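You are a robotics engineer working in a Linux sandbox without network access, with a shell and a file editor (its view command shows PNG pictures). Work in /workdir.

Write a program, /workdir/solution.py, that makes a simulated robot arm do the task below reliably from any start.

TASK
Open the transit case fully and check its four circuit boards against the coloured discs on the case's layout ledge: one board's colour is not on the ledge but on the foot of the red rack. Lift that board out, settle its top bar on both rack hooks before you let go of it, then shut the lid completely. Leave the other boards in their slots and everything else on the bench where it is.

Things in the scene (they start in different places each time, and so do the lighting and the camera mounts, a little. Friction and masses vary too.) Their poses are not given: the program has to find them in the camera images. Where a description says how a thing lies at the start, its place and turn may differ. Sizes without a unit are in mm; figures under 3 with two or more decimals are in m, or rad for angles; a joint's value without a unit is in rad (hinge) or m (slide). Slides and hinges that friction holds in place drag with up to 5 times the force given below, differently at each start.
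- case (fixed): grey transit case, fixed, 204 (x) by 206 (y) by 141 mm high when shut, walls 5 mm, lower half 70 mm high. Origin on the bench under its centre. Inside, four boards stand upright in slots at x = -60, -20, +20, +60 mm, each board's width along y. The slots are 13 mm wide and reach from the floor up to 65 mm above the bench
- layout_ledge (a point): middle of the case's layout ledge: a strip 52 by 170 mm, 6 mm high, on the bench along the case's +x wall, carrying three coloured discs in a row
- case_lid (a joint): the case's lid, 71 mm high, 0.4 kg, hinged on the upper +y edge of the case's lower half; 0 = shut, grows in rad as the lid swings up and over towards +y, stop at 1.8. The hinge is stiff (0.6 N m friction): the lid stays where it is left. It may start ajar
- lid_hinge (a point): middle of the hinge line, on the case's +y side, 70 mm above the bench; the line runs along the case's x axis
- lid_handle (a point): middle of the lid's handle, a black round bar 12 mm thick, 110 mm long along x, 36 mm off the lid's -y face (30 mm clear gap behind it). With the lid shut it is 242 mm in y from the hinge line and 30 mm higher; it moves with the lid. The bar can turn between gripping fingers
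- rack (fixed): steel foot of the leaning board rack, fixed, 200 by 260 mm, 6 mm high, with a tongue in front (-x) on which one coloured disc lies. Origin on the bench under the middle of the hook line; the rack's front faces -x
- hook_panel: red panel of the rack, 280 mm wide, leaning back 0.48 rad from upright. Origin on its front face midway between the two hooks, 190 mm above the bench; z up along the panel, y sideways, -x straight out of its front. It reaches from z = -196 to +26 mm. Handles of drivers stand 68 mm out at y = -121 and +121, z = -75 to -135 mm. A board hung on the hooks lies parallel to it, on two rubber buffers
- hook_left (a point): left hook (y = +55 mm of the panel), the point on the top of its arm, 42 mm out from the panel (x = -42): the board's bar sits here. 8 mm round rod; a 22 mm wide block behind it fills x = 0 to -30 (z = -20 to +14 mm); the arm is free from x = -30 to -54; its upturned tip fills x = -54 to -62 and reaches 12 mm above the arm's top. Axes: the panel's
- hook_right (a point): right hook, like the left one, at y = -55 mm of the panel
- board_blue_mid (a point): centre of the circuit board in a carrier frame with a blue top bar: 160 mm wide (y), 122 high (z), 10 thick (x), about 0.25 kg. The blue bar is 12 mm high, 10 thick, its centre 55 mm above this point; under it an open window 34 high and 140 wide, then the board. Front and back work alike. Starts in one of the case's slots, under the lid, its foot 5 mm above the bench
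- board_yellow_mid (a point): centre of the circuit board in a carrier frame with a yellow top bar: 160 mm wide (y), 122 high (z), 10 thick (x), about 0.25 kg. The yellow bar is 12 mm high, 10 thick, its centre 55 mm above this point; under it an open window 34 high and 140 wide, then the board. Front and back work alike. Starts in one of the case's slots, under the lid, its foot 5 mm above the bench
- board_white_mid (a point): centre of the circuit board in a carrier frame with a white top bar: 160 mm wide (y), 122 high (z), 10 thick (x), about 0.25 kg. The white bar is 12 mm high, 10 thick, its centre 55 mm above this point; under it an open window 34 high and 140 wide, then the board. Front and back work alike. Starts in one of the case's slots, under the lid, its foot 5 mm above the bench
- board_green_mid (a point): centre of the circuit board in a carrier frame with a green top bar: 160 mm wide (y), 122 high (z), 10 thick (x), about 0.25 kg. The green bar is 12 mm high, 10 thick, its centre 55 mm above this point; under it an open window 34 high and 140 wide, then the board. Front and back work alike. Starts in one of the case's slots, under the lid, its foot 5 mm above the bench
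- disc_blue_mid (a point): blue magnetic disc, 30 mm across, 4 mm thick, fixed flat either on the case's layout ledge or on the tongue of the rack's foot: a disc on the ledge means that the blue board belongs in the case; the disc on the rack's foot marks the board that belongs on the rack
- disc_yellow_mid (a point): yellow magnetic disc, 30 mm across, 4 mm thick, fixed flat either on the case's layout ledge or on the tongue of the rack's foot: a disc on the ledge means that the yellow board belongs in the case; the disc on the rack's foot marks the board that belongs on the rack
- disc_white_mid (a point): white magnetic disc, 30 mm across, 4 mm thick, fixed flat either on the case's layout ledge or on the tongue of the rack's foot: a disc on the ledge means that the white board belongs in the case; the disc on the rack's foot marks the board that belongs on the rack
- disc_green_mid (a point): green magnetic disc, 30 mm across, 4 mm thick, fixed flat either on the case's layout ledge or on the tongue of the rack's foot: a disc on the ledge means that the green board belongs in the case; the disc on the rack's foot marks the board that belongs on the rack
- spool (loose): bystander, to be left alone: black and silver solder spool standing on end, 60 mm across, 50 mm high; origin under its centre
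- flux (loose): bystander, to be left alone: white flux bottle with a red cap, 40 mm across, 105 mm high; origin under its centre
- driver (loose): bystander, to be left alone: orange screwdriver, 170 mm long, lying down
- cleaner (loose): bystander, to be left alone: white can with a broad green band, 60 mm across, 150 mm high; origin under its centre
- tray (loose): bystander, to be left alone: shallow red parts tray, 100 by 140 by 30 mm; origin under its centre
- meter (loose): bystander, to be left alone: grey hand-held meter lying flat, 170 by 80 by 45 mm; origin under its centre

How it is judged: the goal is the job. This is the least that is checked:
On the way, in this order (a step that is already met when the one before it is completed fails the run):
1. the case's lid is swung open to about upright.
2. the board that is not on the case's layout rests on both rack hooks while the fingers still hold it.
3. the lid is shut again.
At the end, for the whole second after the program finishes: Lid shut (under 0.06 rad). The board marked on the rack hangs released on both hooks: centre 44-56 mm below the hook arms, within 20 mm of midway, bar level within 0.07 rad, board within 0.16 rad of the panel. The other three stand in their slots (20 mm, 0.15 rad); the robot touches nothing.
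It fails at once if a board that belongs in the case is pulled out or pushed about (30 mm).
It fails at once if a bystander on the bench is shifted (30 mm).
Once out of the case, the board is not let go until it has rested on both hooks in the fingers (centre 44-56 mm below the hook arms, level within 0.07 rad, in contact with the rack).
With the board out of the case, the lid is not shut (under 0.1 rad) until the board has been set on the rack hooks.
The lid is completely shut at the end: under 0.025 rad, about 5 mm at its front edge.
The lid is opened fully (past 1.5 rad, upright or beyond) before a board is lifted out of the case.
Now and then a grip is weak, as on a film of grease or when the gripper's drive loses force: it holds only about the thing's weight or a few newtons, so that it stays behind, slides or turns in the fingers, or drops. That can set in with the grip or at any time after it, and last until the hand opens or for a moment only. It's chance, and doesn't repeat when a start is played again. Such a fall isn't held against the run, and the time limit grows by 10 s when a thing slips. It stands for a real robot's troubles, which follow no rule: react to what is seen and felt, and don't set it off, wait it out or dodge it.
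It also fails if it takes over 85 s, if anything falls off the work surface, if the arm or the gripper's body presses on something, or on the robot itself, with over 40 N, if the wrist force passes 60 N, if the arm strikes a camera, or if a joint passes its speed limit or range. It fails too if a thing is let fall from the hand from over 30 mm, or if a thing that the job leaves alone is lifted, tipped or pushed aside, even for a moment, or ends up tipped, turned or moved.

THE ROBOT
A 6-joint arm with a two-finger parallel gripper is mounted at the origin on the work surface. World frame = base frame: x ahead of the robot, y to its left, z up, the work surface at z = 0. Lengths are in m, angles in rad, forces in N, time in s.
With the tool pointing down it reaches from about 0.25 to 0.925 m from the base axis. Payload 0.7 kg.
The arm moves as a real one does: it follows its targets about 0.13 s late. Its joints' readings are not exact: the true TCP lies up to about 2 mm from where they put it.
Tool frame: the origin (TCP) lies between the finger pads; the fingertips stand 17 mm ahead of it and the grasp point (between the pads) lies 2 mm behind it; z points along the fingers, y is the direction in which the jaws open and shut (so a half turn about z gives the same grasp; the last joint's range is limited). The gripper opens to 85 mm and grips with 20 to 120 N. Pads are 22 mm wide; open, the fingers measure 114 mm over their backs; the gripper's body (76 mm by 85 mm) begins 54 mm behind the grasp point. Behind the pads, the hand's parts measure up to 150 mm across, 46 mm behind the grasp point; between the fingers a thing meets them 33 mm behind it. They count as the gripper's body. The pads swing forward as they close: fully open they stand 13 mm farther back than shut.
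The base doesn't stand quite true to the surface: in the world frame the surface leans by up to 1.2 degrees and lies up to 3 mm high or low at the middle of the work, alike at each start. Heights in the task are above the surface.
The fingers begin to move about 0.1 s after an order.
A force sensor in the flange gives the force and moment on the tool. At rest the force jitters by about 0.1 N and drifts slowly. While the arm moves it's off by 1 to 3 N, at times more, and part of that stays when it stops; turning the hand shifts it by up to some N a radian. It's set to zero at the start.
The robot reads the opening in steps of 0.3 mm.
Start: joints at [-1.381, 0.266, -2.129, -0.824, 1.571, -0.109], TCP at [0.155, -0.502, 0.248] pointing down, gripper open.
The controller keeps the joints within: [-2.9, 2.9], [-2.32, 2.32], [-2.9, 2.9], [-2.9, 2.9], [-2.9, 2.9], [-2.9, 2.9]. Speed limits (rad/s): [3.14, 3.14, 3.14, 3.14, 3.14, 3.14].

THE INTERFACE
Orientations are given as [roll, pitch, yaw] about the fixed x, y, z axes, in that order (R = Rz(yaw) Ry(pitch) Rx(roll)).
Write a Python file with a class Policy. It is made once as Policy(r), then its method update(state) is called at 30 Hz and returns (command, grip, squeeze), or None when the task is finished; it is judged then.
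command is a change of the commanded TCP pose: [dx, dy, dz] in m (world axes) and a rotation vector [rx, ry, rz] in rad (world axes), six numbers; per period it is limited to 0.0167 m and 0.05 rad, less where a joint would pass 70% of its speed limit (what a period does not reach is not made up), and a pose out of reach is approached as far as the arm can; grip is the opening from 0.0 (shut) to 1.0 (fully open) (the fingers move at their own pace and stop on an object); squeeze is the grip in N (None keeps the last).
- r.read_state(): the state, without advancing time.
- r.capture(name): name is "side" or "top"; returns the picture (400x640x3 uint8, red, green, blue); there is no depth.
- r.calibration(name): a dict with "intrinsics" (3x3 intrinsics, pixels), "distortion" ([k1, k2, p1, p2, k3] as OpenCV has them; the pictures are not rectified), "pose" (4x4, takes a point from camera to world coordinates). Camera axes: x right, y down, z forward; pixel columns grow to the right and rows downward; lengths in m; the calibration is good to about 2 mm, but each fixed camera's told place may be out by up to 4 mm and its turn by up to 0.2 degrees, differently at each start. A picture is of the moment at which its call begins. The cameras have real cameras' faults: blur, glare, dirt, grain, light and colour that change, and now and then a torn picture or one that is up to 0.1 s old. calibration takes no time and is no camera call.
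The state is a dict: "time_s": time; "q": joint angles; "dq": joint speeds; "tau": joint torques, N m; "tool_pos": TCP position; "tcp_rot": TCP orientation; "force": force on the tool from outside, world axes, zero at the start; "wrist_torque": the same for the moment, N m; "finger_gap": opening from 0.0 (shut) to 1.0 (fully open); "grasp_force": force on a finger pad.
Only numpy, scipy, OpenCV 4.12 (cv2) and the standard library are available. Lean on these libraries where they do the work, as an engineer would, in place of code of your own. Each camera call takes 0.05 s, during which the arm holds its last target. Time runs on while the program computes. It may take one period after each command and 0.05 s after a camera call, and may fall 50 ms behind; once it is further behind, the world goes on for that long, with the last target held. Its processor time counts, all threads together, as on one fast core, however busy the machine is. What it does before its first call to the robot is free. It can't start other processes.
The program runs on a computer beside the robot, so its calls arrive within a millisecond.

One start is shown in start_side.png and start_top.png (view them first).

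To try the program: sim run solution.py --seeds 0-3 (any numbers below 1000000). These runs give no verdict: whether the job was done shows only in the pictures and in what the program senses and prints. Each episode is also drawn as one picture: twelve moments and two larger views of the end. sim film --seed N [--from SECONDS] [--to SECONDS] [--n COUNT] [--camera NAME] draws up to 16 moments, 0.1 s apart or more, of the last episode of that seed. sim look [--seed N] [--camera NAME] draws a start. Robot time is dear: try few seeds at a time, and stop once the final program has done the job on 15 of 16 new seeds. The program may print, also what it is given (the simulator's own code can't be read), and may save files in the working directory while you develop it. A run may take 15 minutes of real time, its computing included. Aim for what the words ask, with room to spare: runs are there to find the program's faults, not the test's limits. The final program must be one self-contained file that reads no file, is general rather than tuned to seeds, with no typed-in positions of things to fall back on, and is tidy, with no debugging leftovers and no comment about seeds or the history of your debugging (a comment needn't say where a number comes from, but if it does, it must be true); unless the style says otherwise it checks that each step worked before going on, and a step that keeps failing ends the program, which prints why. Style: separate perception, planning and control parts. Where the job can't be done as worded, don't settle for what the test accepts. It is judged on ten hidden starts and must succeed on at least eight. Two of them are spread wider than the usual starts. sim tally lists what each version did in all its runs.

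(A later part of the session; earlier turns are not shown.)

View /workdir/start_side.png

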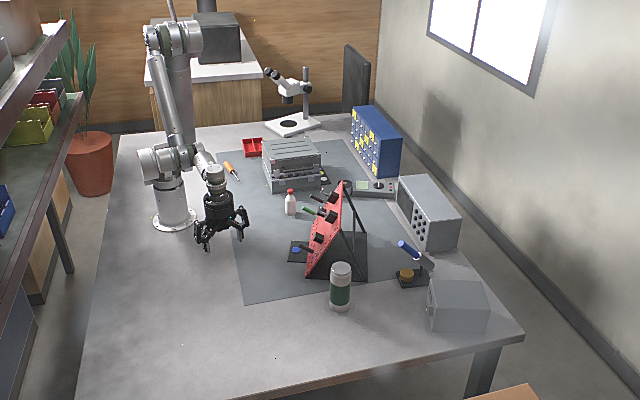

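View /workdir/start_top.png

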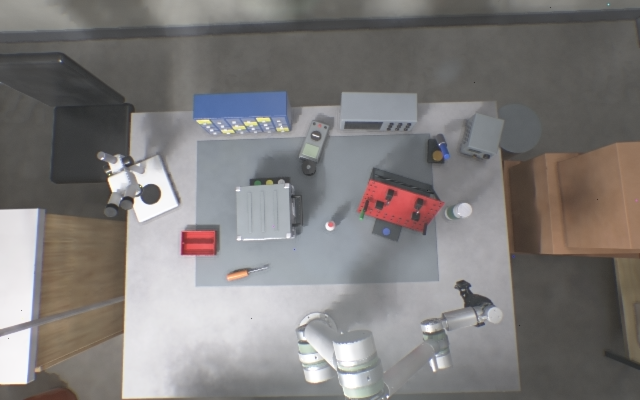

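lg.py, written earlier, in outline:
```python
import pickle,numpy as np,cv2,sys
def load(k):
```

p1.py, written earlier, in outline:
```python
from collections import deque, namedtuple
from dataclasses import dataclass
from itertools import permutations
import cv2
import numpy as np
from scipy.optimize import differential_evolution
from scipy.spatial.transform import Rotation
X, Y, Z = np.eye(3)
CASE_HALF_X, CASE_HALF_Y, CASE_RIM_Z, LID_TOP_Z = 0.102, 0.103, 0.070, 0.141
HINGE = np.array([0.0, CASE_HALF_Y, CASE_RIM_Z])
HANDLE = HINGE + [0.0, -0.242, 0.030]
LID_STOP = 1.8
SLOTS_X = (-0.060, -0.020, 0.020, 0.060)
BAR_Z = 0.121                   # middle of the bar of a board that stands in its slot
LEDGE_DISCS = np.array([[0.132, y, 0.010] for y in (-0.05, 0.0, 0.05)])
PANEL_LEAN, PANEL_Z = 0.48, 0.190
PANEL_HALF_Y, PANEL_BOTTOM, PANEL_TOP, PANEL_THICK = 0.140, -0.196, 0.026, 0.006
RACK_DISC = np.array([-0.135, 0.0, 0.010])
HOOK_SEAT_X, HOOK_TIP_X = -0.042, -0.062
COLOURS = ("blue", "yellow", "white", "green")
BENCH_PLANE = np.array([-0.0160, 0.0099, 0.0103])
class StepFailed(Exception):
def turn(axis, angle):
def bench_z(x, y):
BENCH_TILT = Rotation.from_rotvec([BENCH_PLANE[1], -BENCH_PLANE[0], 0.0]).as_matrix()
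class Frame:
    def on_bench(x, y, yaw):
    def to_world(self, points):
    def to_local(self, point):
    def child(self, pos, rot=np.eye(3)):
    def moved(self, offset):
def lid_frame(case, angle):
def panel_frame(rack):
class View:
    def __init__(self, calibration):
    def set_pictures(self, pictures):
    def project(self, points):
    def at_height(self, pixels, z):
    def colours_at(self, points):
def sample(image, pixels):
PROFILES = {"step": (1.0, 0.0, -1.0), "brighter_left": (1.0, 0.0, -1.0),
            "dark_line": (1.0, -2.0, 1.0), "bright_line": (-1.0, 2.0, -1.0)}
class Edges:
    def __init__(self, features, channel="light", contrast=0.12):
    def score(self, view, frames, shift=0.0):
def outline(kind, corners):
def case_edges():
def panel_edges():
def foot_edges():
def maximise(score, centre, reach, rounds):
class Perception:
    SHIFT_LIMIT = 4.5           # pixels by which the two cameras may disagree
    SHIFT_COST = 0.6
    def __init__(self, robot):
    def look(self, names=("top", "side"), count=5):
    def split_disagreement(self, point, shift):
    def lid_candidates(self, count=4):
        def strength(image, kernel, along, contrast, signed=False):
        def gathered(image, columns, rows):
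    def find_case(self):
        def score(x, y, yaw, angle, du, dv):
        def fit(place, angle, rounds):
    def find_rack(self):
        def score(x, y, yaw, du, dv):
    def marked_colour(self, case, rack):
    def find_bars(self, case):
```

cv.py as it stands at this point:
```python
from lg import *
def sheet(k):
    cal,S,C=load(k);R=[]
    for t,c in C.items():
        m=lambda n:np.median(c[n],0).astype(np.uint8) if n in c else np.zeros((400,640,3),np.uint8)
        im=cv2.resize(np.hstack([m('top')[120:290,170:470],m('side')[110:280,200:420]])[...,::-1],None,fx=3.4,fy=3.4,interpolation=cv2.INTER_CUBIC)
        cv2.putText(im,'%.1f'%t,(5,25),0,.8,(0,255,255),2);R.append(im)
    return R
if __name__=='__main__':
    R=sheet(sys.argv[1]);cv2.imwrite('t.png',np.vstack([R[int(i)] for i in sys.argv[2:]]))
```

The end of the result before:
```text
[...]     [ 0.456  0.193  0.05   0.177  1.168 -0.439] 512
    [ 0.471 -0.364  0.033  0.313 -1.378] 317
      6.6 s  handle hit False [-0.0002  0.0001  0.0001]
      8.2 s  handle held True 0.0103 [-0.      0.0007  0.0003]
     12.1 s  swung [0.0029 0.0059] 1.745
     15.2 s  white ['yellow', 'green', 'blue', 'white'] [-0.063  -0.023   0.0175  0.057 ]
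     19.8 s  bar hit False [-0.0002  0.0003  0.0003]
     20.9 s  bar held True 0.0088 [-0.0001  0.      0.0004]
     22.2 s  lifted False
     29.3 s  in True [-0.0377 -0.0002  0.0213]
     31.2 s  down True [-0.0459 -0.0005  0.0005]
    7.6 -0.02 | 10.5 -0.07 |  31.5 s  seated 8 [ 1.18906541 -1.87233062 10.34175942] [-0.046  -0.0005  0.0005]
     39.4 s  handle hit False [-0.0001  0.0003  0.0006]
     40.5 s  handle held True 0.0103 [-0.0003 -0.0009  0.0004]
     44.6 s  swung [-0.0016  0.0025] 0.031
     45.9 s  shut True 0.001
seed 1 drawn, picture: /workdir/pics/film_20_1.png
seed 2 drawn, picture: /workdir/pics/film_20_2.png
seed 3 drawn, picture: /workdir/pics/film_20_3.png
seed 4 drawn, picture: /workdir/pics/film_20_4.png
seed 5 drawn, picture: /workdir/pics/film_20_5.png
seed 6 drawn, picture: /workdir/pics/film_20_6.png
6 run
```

```bash
cd /workdir; sed -i 's/SENSOR_TO_TCP = 0.155/SENSOR_TO_TCP = 0.18/' p2.py; cat p1.py p2.py wrap.py > dev.py; sim run dev.py --seeds 7-14 | grep -v -e "hit False" -e drawn
```

```text
seed 7: ran (49.56 s, 0.79 s of it while the program computed)
  peaks (forces smoothed over 0.04 s; joint_speed as a share of its limit): {'wrist_N': 35.44, 'joint_speed': 0.54}
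  printed:
    LOG 9
    [ 0.476  0.167 -0.164  0.044 -0.912  0.078] 440
    [ 0.522 -0.301 -0.045 -2.028 -0.176] 329
      7.8 s  handle held True 0.0103 [-0.0001  0.0001  0.0002]
     11.9 s  swung [-0.0007  0.0064] 1.749
     15.0 s  yellow ['blue', 'white', 'green', 'yellow'] [-0.0575 -0.0185  0.022   0.062 ]
     20.7 s  bar held True 0.0088 [-0.0001 -0.0001  0.0003]
     22.0 s  lifted False
     28.9 s  in True [-0.0329 -0.0001  0.0213]
     30.7 s  down True [-0.0416 -0.0002  0.0018]
    5.1 -0.12 | 6.6 -0.13 |  31.0 s  seated 8 [2.120508   0.06140721 7.66647755] [-0.0416 -0.0002  0.0018]
     39.8 s  handle held True 0.0105 [-0.0002 -0.0007  0.0006]
     43.9 s  swung [0.0033 0.0019] 0.032
     45.0 s  shut True 0.005
seed 8: ran (50.35 s, 0.82 s of it while the program computed)
  peaks (forces smoothed over 0.04 s; joint_speed as a share of its limit): {'wrist_N': 36.03, 'joint_speed': 0.56}
  printed:
    LOG 8
    [0.482 0.2   0.114 0.035 0.255 1.237] 457
    [ 0.562 -0.386 -0.255 -0.511  0.16 ] 312
      8.0 s  handle held True 0.0103 [-0.     -0.0018  0.0009]
     12.1 s  swung [0.0004 0.0077] 1.744
     15.3 s  blue ['blue', 'yellow', 'white', 'green'] [-0.0615 -0.021   0.019   0.058 ]
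     20.9 s  bar held True 0.0088 [-0.0001  0.      0.0003]
     22.2 s  lifted False
     29.4 s  in True [-0.0349  0.0002  0.0209]
     31.2 s  down True [-0.0433  0.0002  0.0018]
    7.6 0.01 | 8.3 0.03 |  31.5 s  seated 8 [ 1.87205895 -0.78204524  7.30566601] [-0.0437  0.0003  0.0018]
     40.7 s  handle held True 0.0105 [-0.0002 -0.0009  0.0004]
     44.9 s  swung [ 0.0006 -0.0003] 0.031
     45.7 s  shut True 0.014
seed 9: ran (52.64 s, 1.01 s of it while the program computed)
  peaks (forces smoothed over 0.04 s; joint_speed as a share of its limit): {'wrist_N': 25.43, 'joint_speed': 0.51}
  printed:
    LOG 7
    [ 0.472  0.251  0.055  0.165 -3.021 -0.26 ] 411
    [ 0.521 -0.253 -0.439 -3.214 -1.238] 282
      9.1 s  handle held True 0.0105 [0.     0.0028 0.0007]
     13.1 s  swung [0.0003 0.0058] 1.746
     16.2 s  white ['green', 'blue', 'white', 'yellow'] [-0.054  -0.014   0.0255  0.065 ]
     21.8 s  bar held True 0.0088 [-0.0002 -0.      0.0004]
     23.1 s  lifted False
     30.4 s  in True [-0.0293  0.0002  0.0208]
     32.3 s  down True [-0.0378  0.0001  0.0019]
    7.9 -0.21 | 8.6 -0.24 | 9.1 -0.17 | 9.4 -0.13 |  32.8 s  seated 8 [0.94897405 2.49281525 9.42377711] [-0.0379 -0.0006  0.0018]
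     42.1 s  handle held True 0.0103 [-0.0003 -0.0006  0.0007]
     46.2 s  swung [0.0015 0.0038] 0.036
     47.8 s  shut True -0.011
seed 10: ran (51.87 s, 0.77 s of it while the program computed)
  peaks (forces smoothed over 0.04 s; joint_speed as a share of its limit): {'wrist_N': 27.75, 'joint_speed': 0.52}
  printed:
    LOG 10
    [ 0.52   0.223 -0.067  0.025 -2.283 -0.456] 465
    [ 0.549 -0.254 -0.132 -2.227 -1.274] 297
      9.2 s  handle held True 0.0103 [-0.0002  0.0045  0.0011]
     13.4 s  swung [0.0006 0.008 ] 1.749
     16.5 s  green ['white', 'blue', 'green', 'yellow'] [-0.0565 -0.0165  0.023   0.063 ]
     22.2 s  bar held True 0.0088 [-0.0001 -0.0001  0.0003]
     23.5 s  lifted False
     30.5 s  in True [-0.031  -0.0001  0.0213]
     32.3 s  down True [-0.0394 -0.0001  0.0032]
    7.5 -0.01 | 7.5 -0.05 |  32.6 s  seated 8 [ 1.31100512 -1.11071311  6.66910127] [-0.0399  0.0001  0.0032]
     41.6 s  handle held True 0.0103 [ 0.     -0.0005  0.0004]
     45.8 s  swung [0.0015 0.0031] 0.033
     47.2 s  shut True -0.007
seed 11: ran (9.22 s, 0.75 s of it while the program computed)
  peaks (forces smoothed over 0.04 s; joint_speed as a share of its limit): {'wrist_N': 1.21, 'joint_speed': 0.34}
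  printed:
    LOG 11
    [ 0.521  0.241 -0.027  0.03  -1.681 -1.663] 241
    [ 0.5   -0.246 -0.419  0.383 -1.176] 271
      7.9 s  handle held False 0.0000 [-0.0001 -0.      0.0004]
      7.9 s  stopped: handle
seed 12: ran (51.18 s, 0.78 s of it while the program computed)
  peaks (forces smoothed over 0.04 s; joint_speed as a share of its limit): {'wrist_N': 32.3, 'joint_speed': 0.57}
  printed:
    LOG 12
    [ 0.475  0.164 -0.175  0.022 -0.935  0.421] 482
    [ 0.523 -0.308 -0.124 -1.489  0.494] 295
      8.8 s  handle held True 0.0103 [-0.0001  0.0037  0.0009]
     13.0 s  swung [-0.0003  0.0089] 1.744
     16.1 s  yellow ['green', 'yellow', 'white', 'blue'] [-0.059  -0.0195  0.021   0.061 ]
     21.8 s  bar held True 0.0088 [-0.0002 -0.      0.0003]
     23.1 s  lifted False
     30.1 s  in True [-0.0313 -0.0001  0.0212]
     31.9 s  down True [-0.04   -0.0003  0.003 ]
    9.4 0.1 | 6.7 0.02 |  32.1 s  seated 8 [ 1.29476697 -0.67741703  6.68617866] [-0.0405 -0.0001  0.0031]
     41.0 s  handle held True 0.0103 [-0.0002 -0.0007  0.0005]
     45.2 s  swung [0.0018 0.0026] 0.034
     46.7 s  shut True -0.009
seed 13: ran (52.91 s, 0.91 s of it while the program computed)
  peaks (forces smoothed over 0.04 s; joint_speed as a share of its limit): {'wrist_N': 27.44, 'joint_speed': 0.54}
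  printed:
    LOG 13
    [ 0.563  0.279 -0.095  0.092 -1.985  0.898] 483
    [ 0.532 -0.218 -0.456 -2.368 -0.168] 245
      9.2 s  handle held True 0.0105 [-0.0003  0.0044  0.0007]
     13.3 s  swung [0.0017 0.0064] 1.745
     16.7 s  white ['white', 'yellow', 'blue', 'green'] [-0.057 -0.017  0.023  0.063]
     22.4 s  bar held True 0.0088 [-0.0002 -0.      0.0003]
     23.7 s  lifted False
     30.6 s  in True [-0.032   0.0009  0.0209]
     32.6 s  down True [-0.0404  0.0013  0.0002]
    6.4 -0.18 | 9.1 -0.08 |  32.9 s  seated 8 [1.94541069 1.37872914 9.12732938] [-0.0403  0.0013  0.0002]
     42.3 s  handle held True 0.0103 [-0.     -0.0001  0.0008]
     46.5 s  swung [-0.0004  0.0057] 0.037
     48.4 s  shut True -0.014
seed 14: ran (51.43 s, 0.77 s of it while the program computed)
  peaks (forces smoothed over 0.04 s; joint_speed as a share of its limit): {'wrist_N': 25.19, 'joint_speed': 0.46}
  printed:
    LOG 14
    [0.485 0.184 0.094 0.146 0.29  1.174] 485
    [ 0.487 -0.371 -0.053 -0.581  0.861] 285
      8.5 s  handle held True 0.0105 [-0.     0.002  0.001]
     12.5 s  swung [-0.0003  0.0063] 1.748
     15.7 s  white ['yellow', 'green', 'blue', 'white'] [-0.0595 -0.019   0.021   0.061 ]
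     21.4 s  bar held True 0.0088 [-0.0002  0.0001  0.0005]
     22.7 s  lifted False
     30.0 s  in True [-0.0345 -0.0001  0.0213]
     31.8 s  down True [-0.0432 -0.0002  0.0021]
    5.0 -0.08 | 6.1 -0.15 | 8.9 -0.12 |  32.2 s  seated 8 [1.1701496  1.92797426 9.09352867] [-0.0433 -0.0003  0.002 ]
     41.2 s  handle held True 0.0103 [-0.0003 -0.0007  0.0007]
     45.3 s  swung [0.0021 0.0023] 0.037
     46.8 s  shut True -0.009
8 run
```

```bash
cd /workdir; cat > c.py <<'E'
from lg import *
from p1 import *
class R:
    def __init__(s,cal):s.cal=cal
    def calibration(s,n):return s.cal[n]
def P(k,i=0):
    cal,S,C=load(k);p=Perception(R(cal));c=list(C.values())[i]
    for n in c:p.views[n].set_pictures(c[n])
    return p
if __name__=='__main__':
  for k in range(15):
    p=P(k);print(k,np.round(p.lid_candidates(),3).tolist())
  p=P(11)
  cv2.imwrite('t.png',cv2.resize(np.vstack([np.hstack([p.top.rgb[150:270,180:330],p.side.rgb[110:230,220:370]])[...,::-1],np.hstack([p.top.light[150:270,180:330],p.side.light[110:230,220:370]])[...,None].repeat(3,2)*600-420]).clip(0,255).astype(np.uint8),None,fx=6,fy=6,interpolation=cv2.INTER_CUBIC))
E
python3 c.py
```

View /workdir/t.png

```text
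0 [[0.577, 0.255, -0.08], [0.569, 0.208, -0.08], [0.539, -0.247, -0.0], [0.581, 0.311, -0.08]]
1 [[0.543, 0.145, 0.08], [0.545, 0.095, -0.0], [0.549, 0.047, -0.0], [0.545, 0.199, -0.0]]
2 [[0.443, 0.305, -0.08], [0.443, 0.256, -0.0], [0.431, -0.24, -0.0], [0.442, -0.275, 0.16]]
3 [[0.497, 0.176, -0.16], [0.494, 0.128, -0.16], [0.486, 0.081, -0.16], [0.506, -0.262, -0.48]]
4 [[0.507, 0.136, -0.16], [0.498, 0.084, -0.16], [0.491, 0.041, -0.16], [0.491, -0.355, -0.4]]
5 [[0.454, 0.2, -0.0], [0.454, 0.148, -0.0], [0.484, -0.282, -0.32], [0.419, -0.361, -0.16]]
6 [[0.454, 0.209, 0.08], [0.459, 0.157, 0.08], [0.462, 0.109, 0.08], [0.456, 0.26, -0.0]]
7 [[0.475, -0.188, -0.48], [0.472, 0.265, 0.08], [0.475, -0.261, 0.8], [0.512, -0.212, -0.48]]
8 [[0.485, 0.199, 0.16], [0.494, 0.15, 0.08], [0.553, -0.333, -0.24], [0.541, -0.383, -0.24]]
9 [[0.477, 0.166, -0.16], [0.47, 0.119, -0.08], [0.443, -0.356, 0.08], [0.069, -0.567, -0.4]]
10 [[0.521, 0.221, -0.08], [0.525, 0.173, -0.08], [0.483, -0.227, -0.16], [0.49, -0.172, -0.0]]
11 [[0.458, -0.187, -0.48], [0.521, 0.242, -0.0], [0.494, -0.206, -0.48], [0.468, -0.158, -0.4]]
12 [[0.474, 0.162, -0.16], [0.467, 0.116, -0.24], [0.468, -0.31, 0.08], [0.446, -0.364, -0.16]]
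13 [[0.565, 0.282, -0.08], [0.556, 0.237, -0.16], [0.558, 0.187, -0.08], [0.57, 0.338, -0.08]]
14 [[0.49, 0.193, 0.08], [0.494, 0.145, 0.08], [0.497, 0.097, 0.08], [0.472, -0.329, -0.08]]
```

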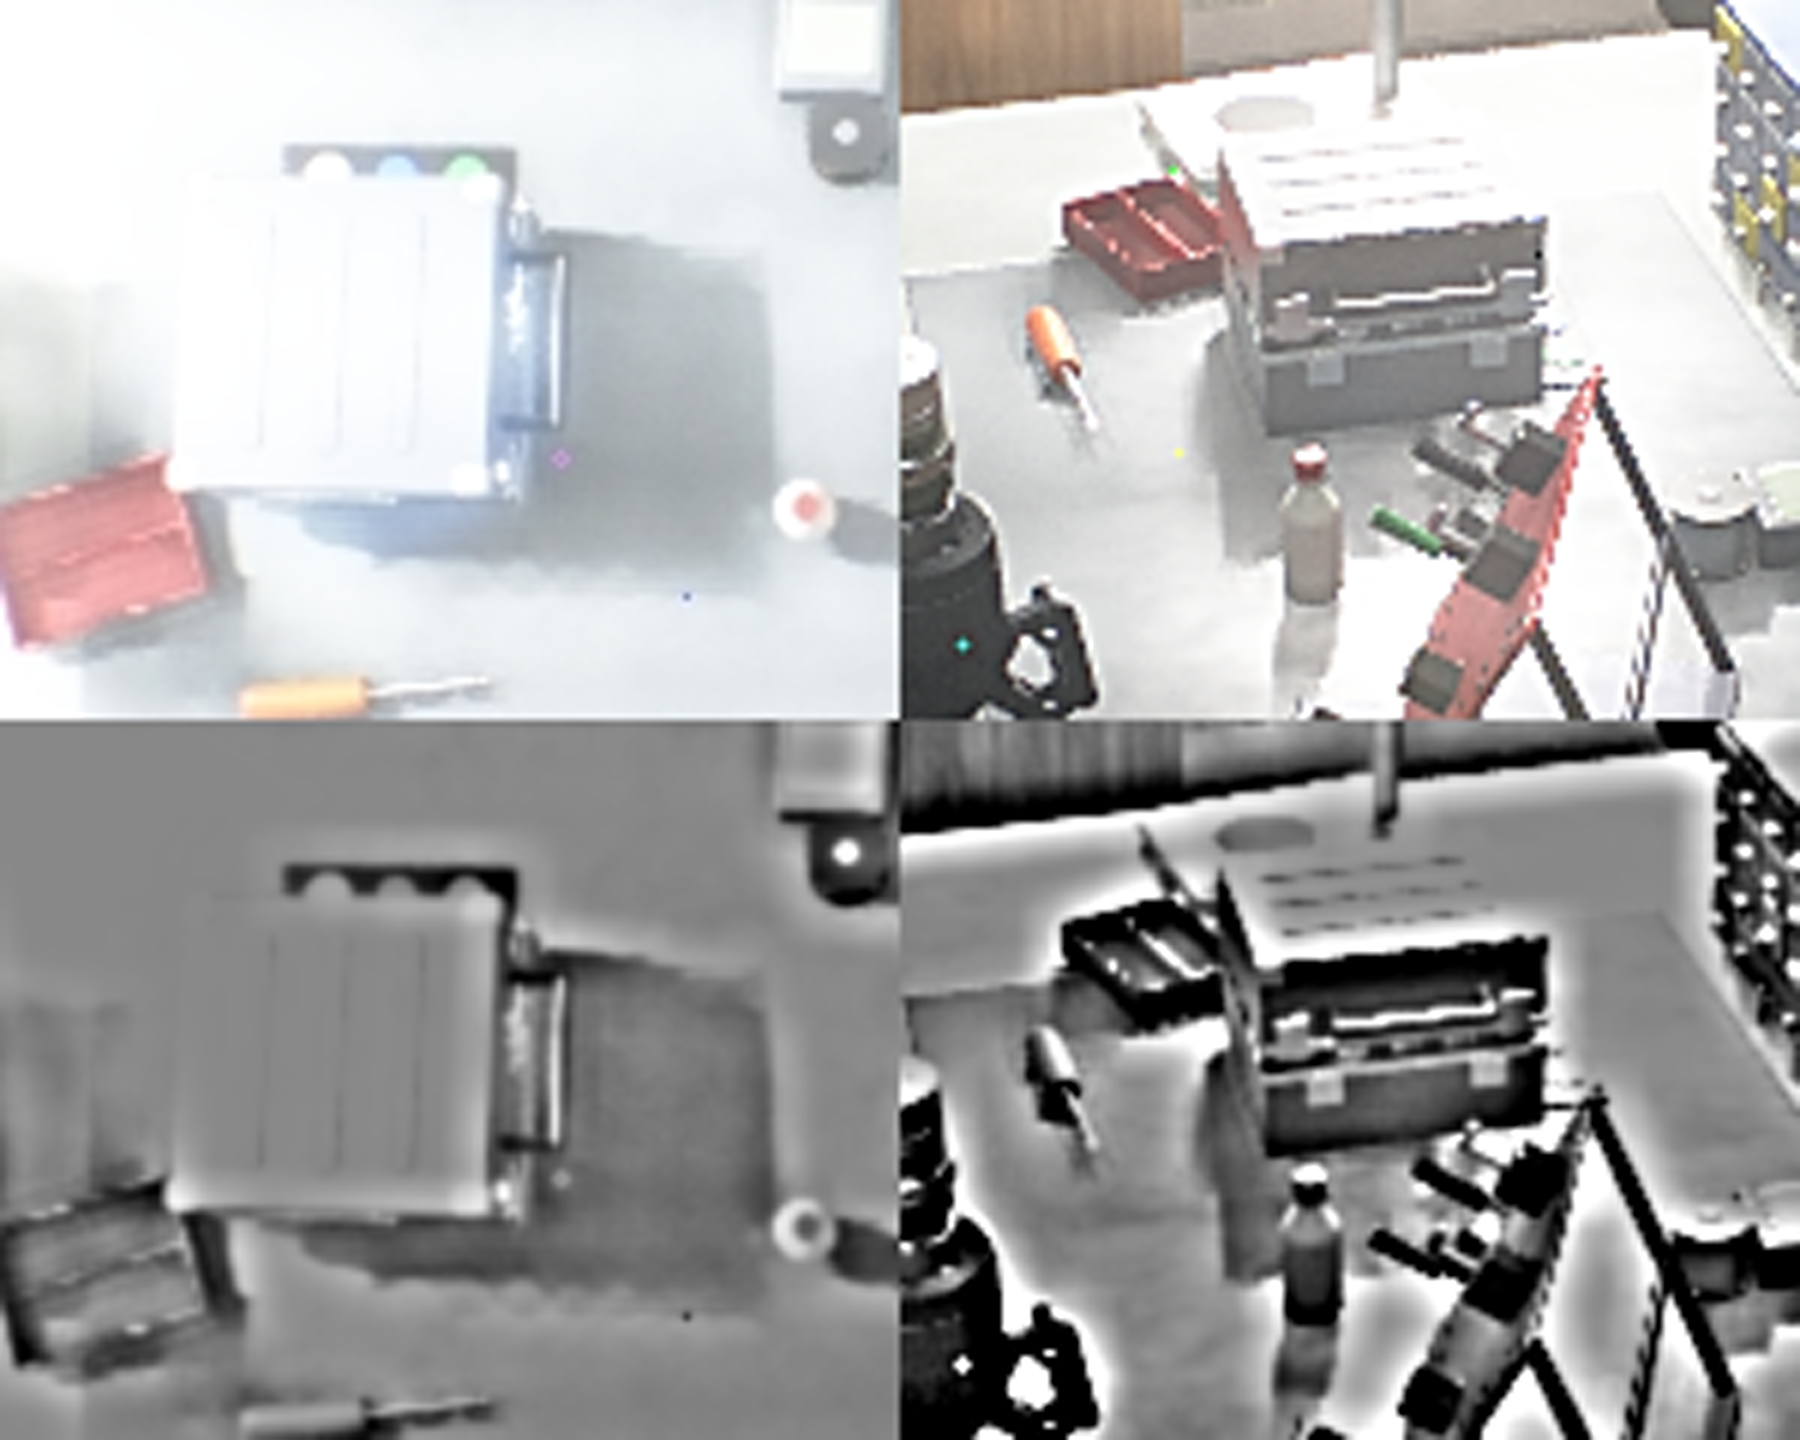

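```bash
cd /workdir; cat > e.py <<'E'
from c import *
A=[0]*3;g=np.arange(-.17,.17,.0005);U,V=np.meshgrid(g,-g);O=0*U;T=[]
for k in range(15):
    _,S,C=load(k)
    F=np.linalg.norm(S['force'],axis=1);m=(S['grasp_force']>1)
    print(k,'peakF',F.max().round(),S['time_s'][F.argmax()].round(1),'weak',[round(t,1) for t,f,q,gp in zip(S['time_s'],S['grasp_force'],S['sq'],S['finger_gap']) if 0<f<18 and q>30])
    if k==11:continue
    p=P(k);p.find_rack();e=p.dbg[0];pf=panel_frame(Frame.on_bench(*e[:3]));p=P(k,-1)
    for i,(v,f,pts,sh) in enumerate([(p.top,pf,(O-.044,-U,V-.05),0),(p.side,pf,(U,O-.08,V-.05),e[3:]),(p.side,pf,(O-.044,-U,V-.05),e[3:])]):
        A[i]=A[i]+sample(v.rgb,v.project(f.to_world(np.stack(pts,-1).reshape(-1,3))).reshape(680,680,2)+sh)
    if len(T)<12:T.append(cv2.resize(sample(p.top.rgb,p.top.project(pf.to_world(np.stack((O-.044,-U,V-.05),-1).reshape(-1,3))).reshape(680,680,2)),(340,340)).clip(0,255).astype(np.uint8))
out=[]
for a in A:
    a=cv2.normalize(a,None,0,255,cv2.NORM_MINMAX).astype(np.uint8);a[::20,::20]=(255,255,0)
    for i in range(40,680,100):
        for j in range(40,680,100):cv2.circle(a,(i,j),2,(0,255,255),-1)
    out.append(a)
cv2.imwrite('t.png',np.vstack([np.hstack(out),np.hstack(T[:6]),np.hstack(T[6:])])[...,::-1])
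E
python3 e.py
```

View /workdir/t.png

```text
0 peakF 38.0 10.8 weak []
1 peakF 27.0 9.4 weak []
2 peakF 30.0 10.4 weak []
3 peakF 27.0 46.4 weak []
4 peakF 28.0 10.1 weak []
5 peakF 37.0 10.5 weak []
6 peakF 33.0 45.9 weak []
7 peakF 26.0 47.9 weak []
8 peakF 34.0 42.7 weak []
9 peakF 37.0 9.5 weak []
10 peakF 30.0 11.0 weak []
11 peakF 5.0 4.4 weak []
12 peakF 34.0 10.7 weak []
13 peakF 29.0 11.1 weak []
14 peakF 27.0 43.1 weak []
```

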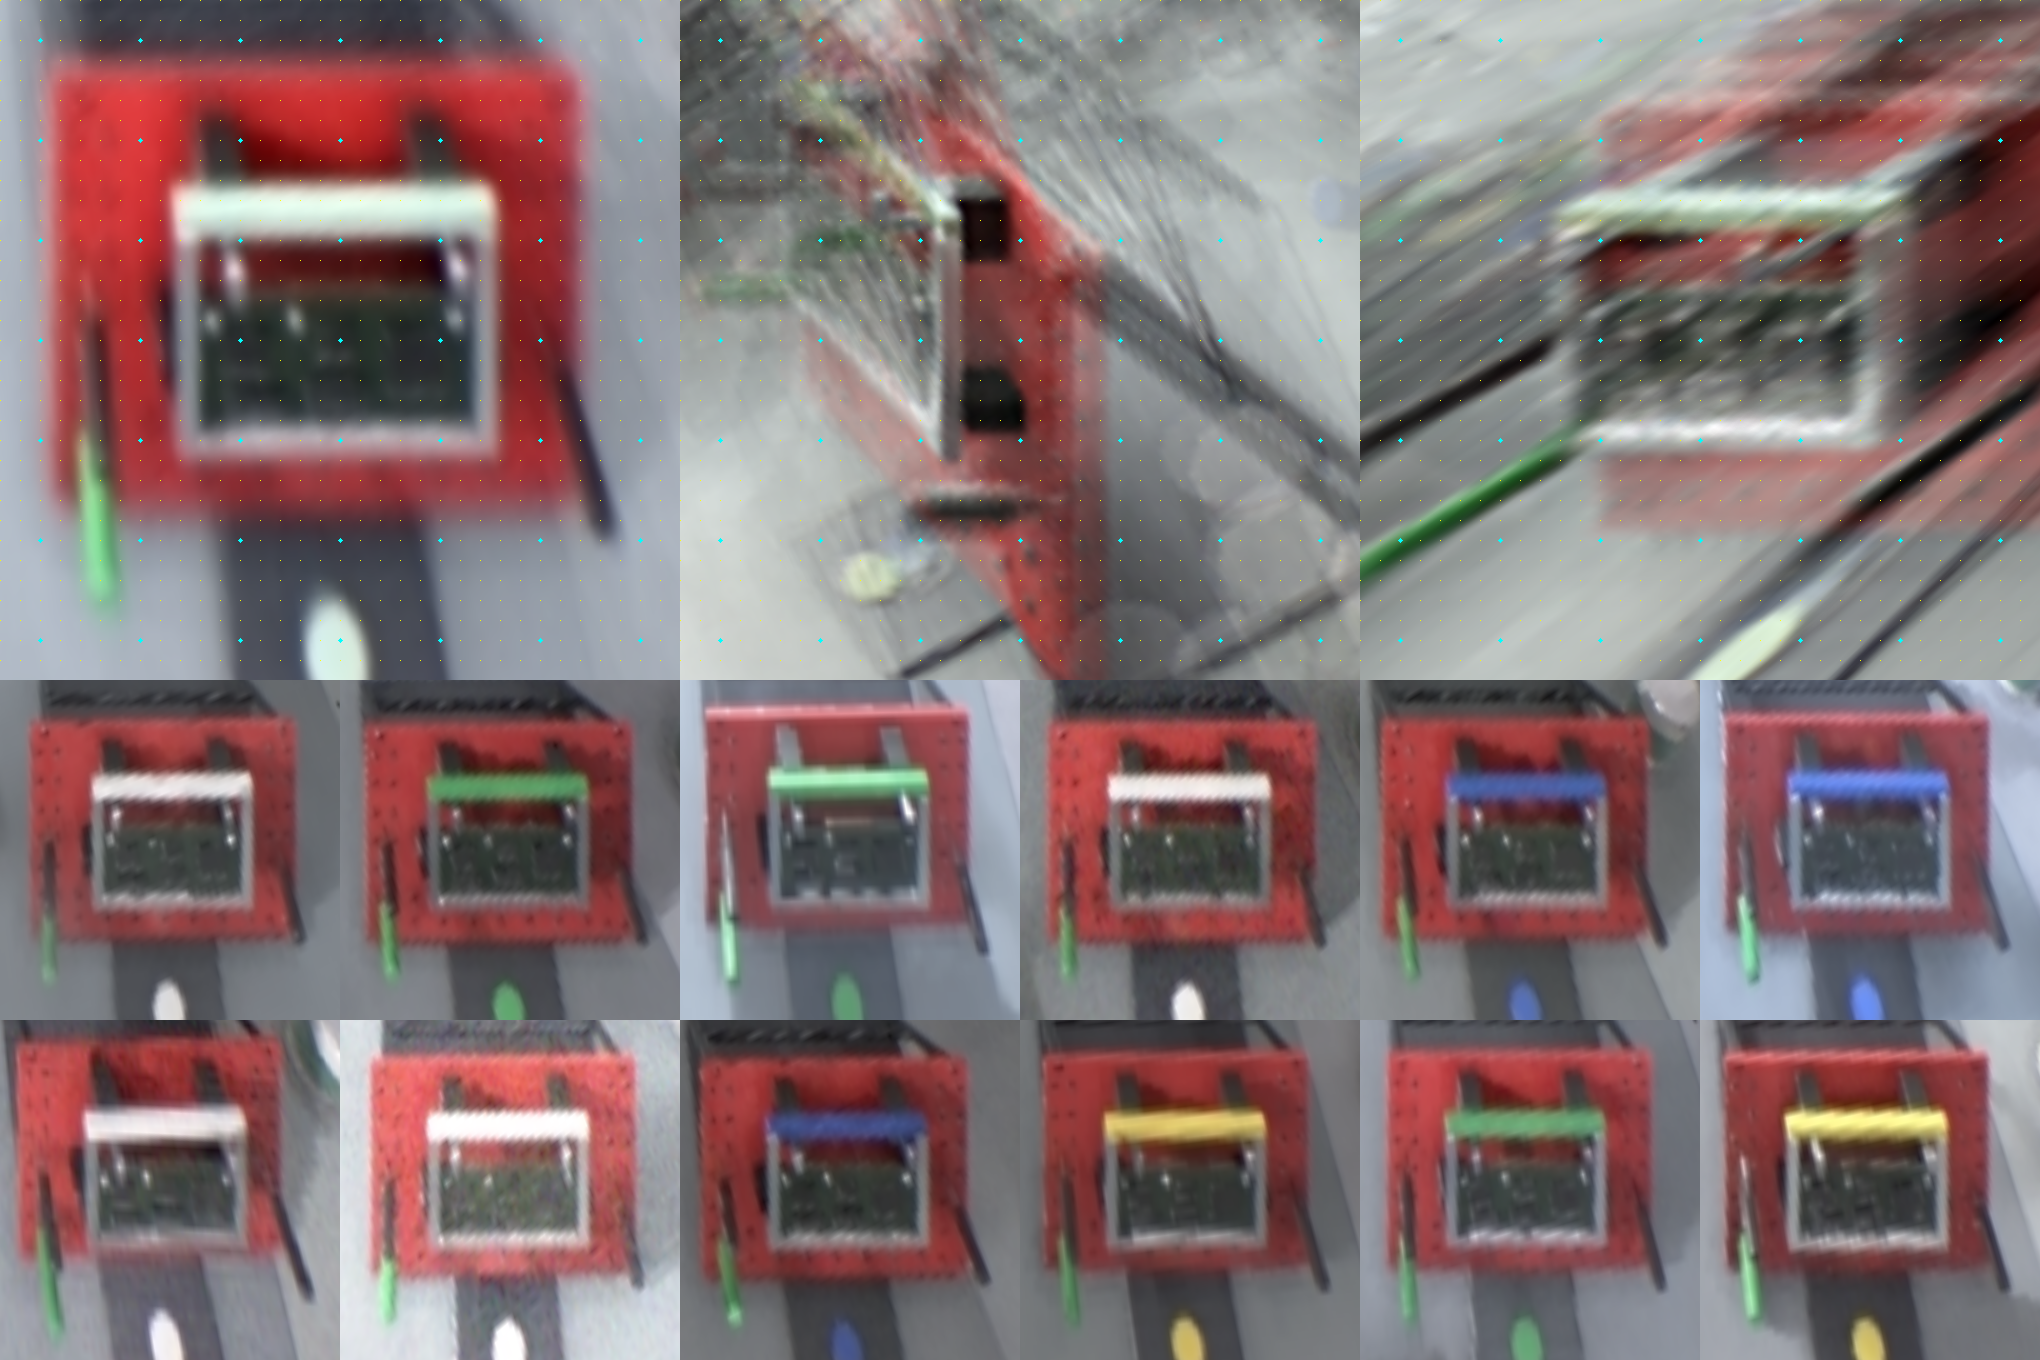

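```bash
cd /workdir; cat > inj.py <<'E'

# development only: fault injection. PLAN = [(kind, seconds after n-th firm grip, n, duration)]
_Q=Policy
class Policy(_Q):
    def __init__(s,r):
        super().__init__(r)
        i=0
        while True:
            try: _os.mkdir('inj/%d'%i);break
            except FileExistsError:i+=1
        s.fault=PLAN[i%len(PLAN)];print('FAULT',s.fault);s.n=0;s.was=False;s.t0=None
    def update(s,st):
        out=super().update(st)
        if out is None:return None
        held=s.job.arm.held_gap is not None
        if held and not s.was:
            s.n+=1
            if s.n==s.fault[0]:s.t0=st['time_s']
        s.was=held
        if s.t0 is not None and 0<st['time_s']-s.t0-s.fault[1]<s.fault[2]:
            return out[0],s.fault[3]/.085,out[2]
        return out
E
mkdir -p inj; (cat p1.py p2.py wrap.py inj.py; echo "PLAN=[(2,2.5,.4,.013),(2,3.2,.4,.013),(2,4.4,.4,.013),(1,1.8,.8,.024)]") > dev.py; sim run dev.py --seeds 15-18 | grep -v -e "hit False" -e drawn
```

```text
seed 15: ran (15.08 s, 0.78 s of it while the program computed)
  peaks (forces smoothed over 0.04 s; joint_speed as a share of its limit): {'wrist_N': 23.38, 'joint_speed': 0.33}
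  printed:
    LOG 18
    FAULT (1, 1.8, 0.8, 0.024)
    [0.538 0.169 0.069 0.118 0.34  0.826] 412
    [ 0.624 -0.31  -0.122 -0.602  0.522] 306
      8.7 s  handle held True 0.0103 [-0.0001  0.0019  0.001 ]
     10.7 s  LOST
seed 16: ran (28.17 s, 0.8 s of it while the program computed)
  peaks (forces smoothed over 0.04 s; joint_speed as a share of its limit): {'wrist_N': 35.99, 'joint_speed': 0.59}
  printed:
    LOG 16
    FAULT (2, 3.2, 0.4, 0.013)
    [ 0.532  0.219 -0.054  0.127 -0.023 -0.118] 471
    [ 0.568 -0.36   0.016  0.415  0.044] 313
      7.8 s  handle held True 0.0103 [-0.0001 -0.0023  0.0008]
     11.8 s  swung [0.0017 0.0051] 1.743
     15.1 s  blue ['blue', 'white', 'green', 'yellow'] [-0.064  -0.0235  0.016   0.0555]
     20.8 s  bar held True 0.0088 [-0.0001 -0.0001  0.0002]
     22.1 s  lifted False
     24.1 s  LOST
seed 17: ran (28.2 s, 0.77 s of it while the program computed)
  peaks (forces smoothed over 0.04 s; joint_speed as a share of its limit): {'wrist_N': 25.33, 'joint_speed': 0.54}
  printed:
    LOG 15
    FAULT (2, 2.5, 0.4, 0.013)
    [ 0.501  0.156 -0.156  0.084  0.748  0.858] 501
    [ 0.562 -0.314 -0.312  0.69   0.438] 321
      8.5 s  handle held True 0.0103 [0.     0.003  0.0008]
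     12.6 s  swung [0.0031 0.0067] 1.745
     15.8 s  blue ['white', 'green', 'yellow', 'blue'] [-0.062 -0.022  0.018  0.058]
     21.4 s  bar held True 0.0088 [-0.0002 -0.0001  0.0003]
     22.7 s  lifted False
     24.1 s  LOST
seed 18: ran (31.04 s, 0.88 s of it while the program computed)
  peaks (forces smoothed over 0.04 s; joint_speed as a share of its limit): {'wrist_N': 34.43, 'joint_speed': 0.58}
  printed:
    LOG 17
    FAULT (2, 4.4, 0.4, 0.013)
    [ 0.462  0.208 -0.186  0.065 -1.013 -0.649] 390
    [ 0.477 -0.295 -0.055 -1.355 -0.511] 276
      8.9 s  handle held True 0.0103 [-0.0002  0.0045  0.0007]
     13.1 s  swung [0.0002 0.0088] 1.745
     16.2 s  green ['yellow', 'green', 'white', 'blue'] [-0.0585 -0.019   0.021   0.0615]
     22.0 s  bar held True 0.0088 [-0.0002 -0.      0.0003]
     23.3 s  lifted False
     26.6 s  LOST
4 run
```

```bash
cd /workdir; python3 -c "
from cv import *
cv2.imwrite('t.png',np.vstack([sheet(k)[-1] for k in (15,16,17,18)]))"
```

View /workdir/t.png

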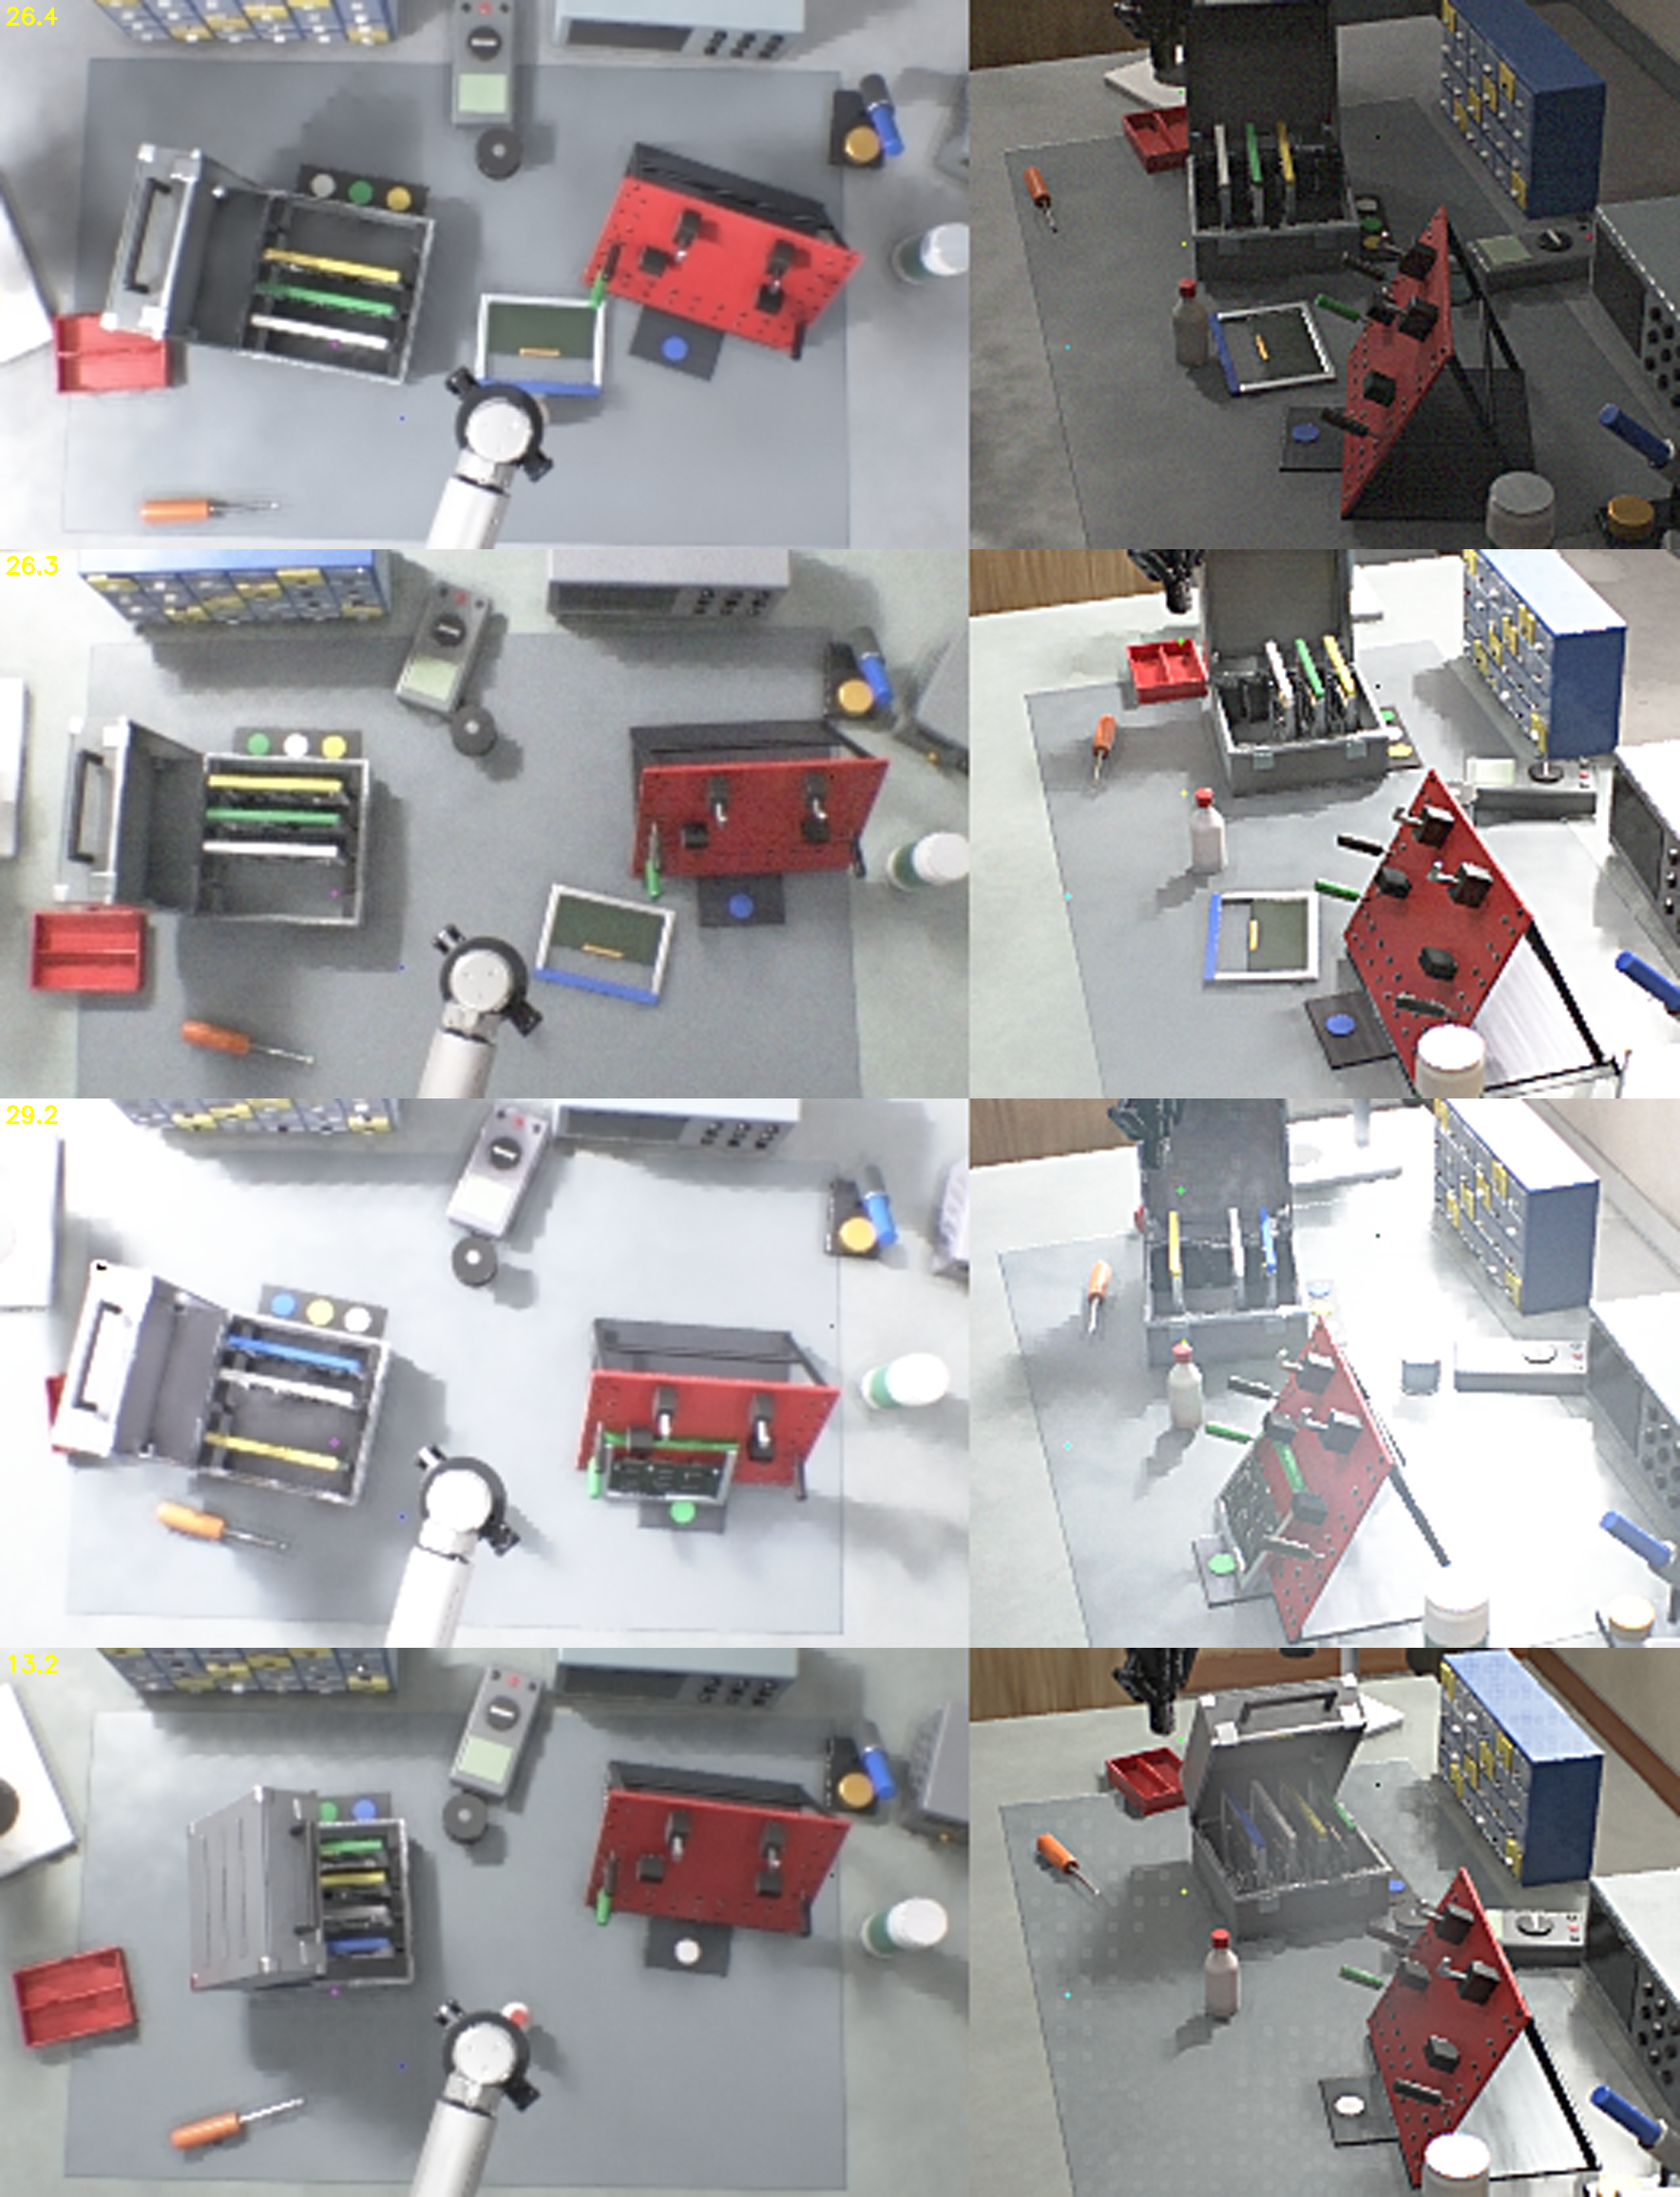

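```bash
cd /workdir; cat > fk.py <<'E'
from lg import *
from p1 import *
from scipy.optimize import least_squares
def fk(q,p,sg):
    h,a,b,c,t,d,e=p
    R1=turn(Z,q[0]);R2=R1@turn(Y,sg[0]*q[1]);R3=R2@turn(Y,-sg[0]*q[2]);R4=R3@turn(Y,sg[0]*q[3])
    el=h*Z+R2@(a*Z);j4=el+R3@(b*Z);w=j4+R4@(c*Z)+R1@(d*Y);R5=R4@turn(Z,sg[1]*(q[4]-np.pi/2));R6=R5@turn(X,sg[2]*q[5])@turn(Y,np.pi/2)@turn(Z,np.pi)
    return w+R5@(t*X),R6,el,j4,w
Q=[];Pp=[];Rr=[]
for k in (0,3,5):
    _,S,_=load(k);Q+=list(S['q'][::40]);Pp+=list(S['tool_pos'][::40]);Rr+=list(Rotation.from_euler('xyz',S['tcp_rot'][::40]).as_matrix())
best=None
for sg in [(1,a,b) for a in(1,-1) for b in (1,-1)]:
    r=least_squares(lambda p:np.concatenate([fk(q,p,sg)[0]-x for q,x in zip(Q,Pp)]),[.25,.45,.4,.15,.23,0,0])
    er=max(np.abs(fk(q,r.x,sg)[1]-R).max() for q,R in zip(Q,Rr));print(sg,r.cost,r.x,er)
    if best is None or r.cost+er<best[0]:best=(r.cost+er,sg,r.x)
_,sg,p=best
def ik(f,q0):
    r=least_squares(lambda q:np.r_[fk(q,p,sg)[0]-f.pos,Rotation.from_matrix(fk(q,p,sg)[1]@f.rot.T).as_rotvec()],q0);return r.x,r.cost
for x,y,yaw in[(.47,-.36,.03),(.5,-.25,-.42),(.5,-.27,-.03),(.55,-.3,-.25),(.6,-.35,-.3)]:
  pf=panel_frame(Frame.on_bench(x,y,yaw))
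  for px,pz in((-.055,0),(-.10,.025),(-.10,.12)):
    q,c=ik(pf.child(np.array([px,0,pz]),np.array([[0,0,1],[1,0,0],[0,1,0.]])),[-.5,.3,-2.4,-1.8,1.57,-1.5]);o=fk(q,p,sg)
    print(x,y,yaw,q.round(2),round(c,5),'j4 r,z',np.hypot(*o[3][:2]).round(3),o[3][2].round(3))
E
python3 fk.py
```

```text
(1, 1, 1) 1.8024267352105208e-19 [0.2548 0.4607 0.3438 0.1672 0.1988 0.0572 0.    ] 1.5384308410526515e-13
(1, 1, -1) 1.8024267352105208e-19 [0.2548 0.4607 0.3438 0.1672 0.1988 0.0572 0.    ] 1.975656655293215
(1, -1, 1) 0.13626094170869915 [ 0.0671  0.3904  0.3066  0.1866 -0.0441  0.0731  0.    ] 0.9375511444116418
(1, -1, -1) 0.13626094170869915 [ 0.0671  0.3904  0.3066  0.1866 -0.0441  0.0731  0.    ] 1.9767880259707022
0.47 -0.36 0.03 [-1.1   0.88 -2.39 -2.36  2.5  -2.36] 0.0 j4 r,z 0.31 0.208
0.47 -0.36 0.03 [-1.16  0.71 -2.46 -2.19  2.53 -2.44] 0.0 j4 r,z 0.29 0.26
0.47 -0.36 0.03 [-1.07  0.5  -2.34 -1.96  2.48 -2.32] 0.0 j4 r,z 0.325 0.33
0.5 -0.25 -0.42 [-0.66  1.08 -2.52 -3.09  1.78 -1.69] 0.0 j4 r,z 0.253 0.165
0.5 -0.25 -0.42 [-0.68  0.97 -2.64 -3.09  1.8  -1.7 ] 0.0 j4 r,z 0.225 0.209
0.5 -0.25 -0.42 [-0.65  0.6  -2.51 -2.59  1.78 -1.68] 0.0 j4 r,z 0.272 0.292
0.5 -0.27 -0.03 [-0.91  0.99 -2.48 -2.76  2.32 -2.09] 0.0 j4 r,z 0.274 0.183
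0.5 -0.27 -0.03 [-0.97  0.84 -2.58 -2.68  2.36 -2.14] 0.0 j4 r,z 0.249 0.231
0.5 -0.27 -0.03 [-0.88  0.55 -2.45 -2.31  2.29 -2.06] 0.0 j4 r,z 0.29 0.308
0.55 -0.3 -0.25 [-0.77  0.99 -2.33 -2.76  2.03 -1.83] 0.0 j4 r,z 0.325 0.168
0.55 -0.3 -0.25 [-0.81  0.87 -2.43 -2.73  2.06 -1.86] 0.0 j4 r,z 0.298 0.212
0.55 -0.3 -0.25 [-0.75  0.62 -2.3  -2.36  2.01 -1.82] 0.0 j4 r,z 0.343 0.295
0.6 -0.35 -0.3 [-0.75  0.99 -2.13 -2.57  1.97 -1.79] 0.0 j4 r,z 0.394 0.165
0.6 -0.35 -0.3 [-0.78  0.87 -2.23 -2.55  1.99 -1.81] 0.0 j4 r,z 0.367 0.209
0.6 -0.35 -0.3 [-0.74  0.68 -2.1  -2.24  1.95 -1.79] 0.0 j4 r,z 0.411 0.292
```

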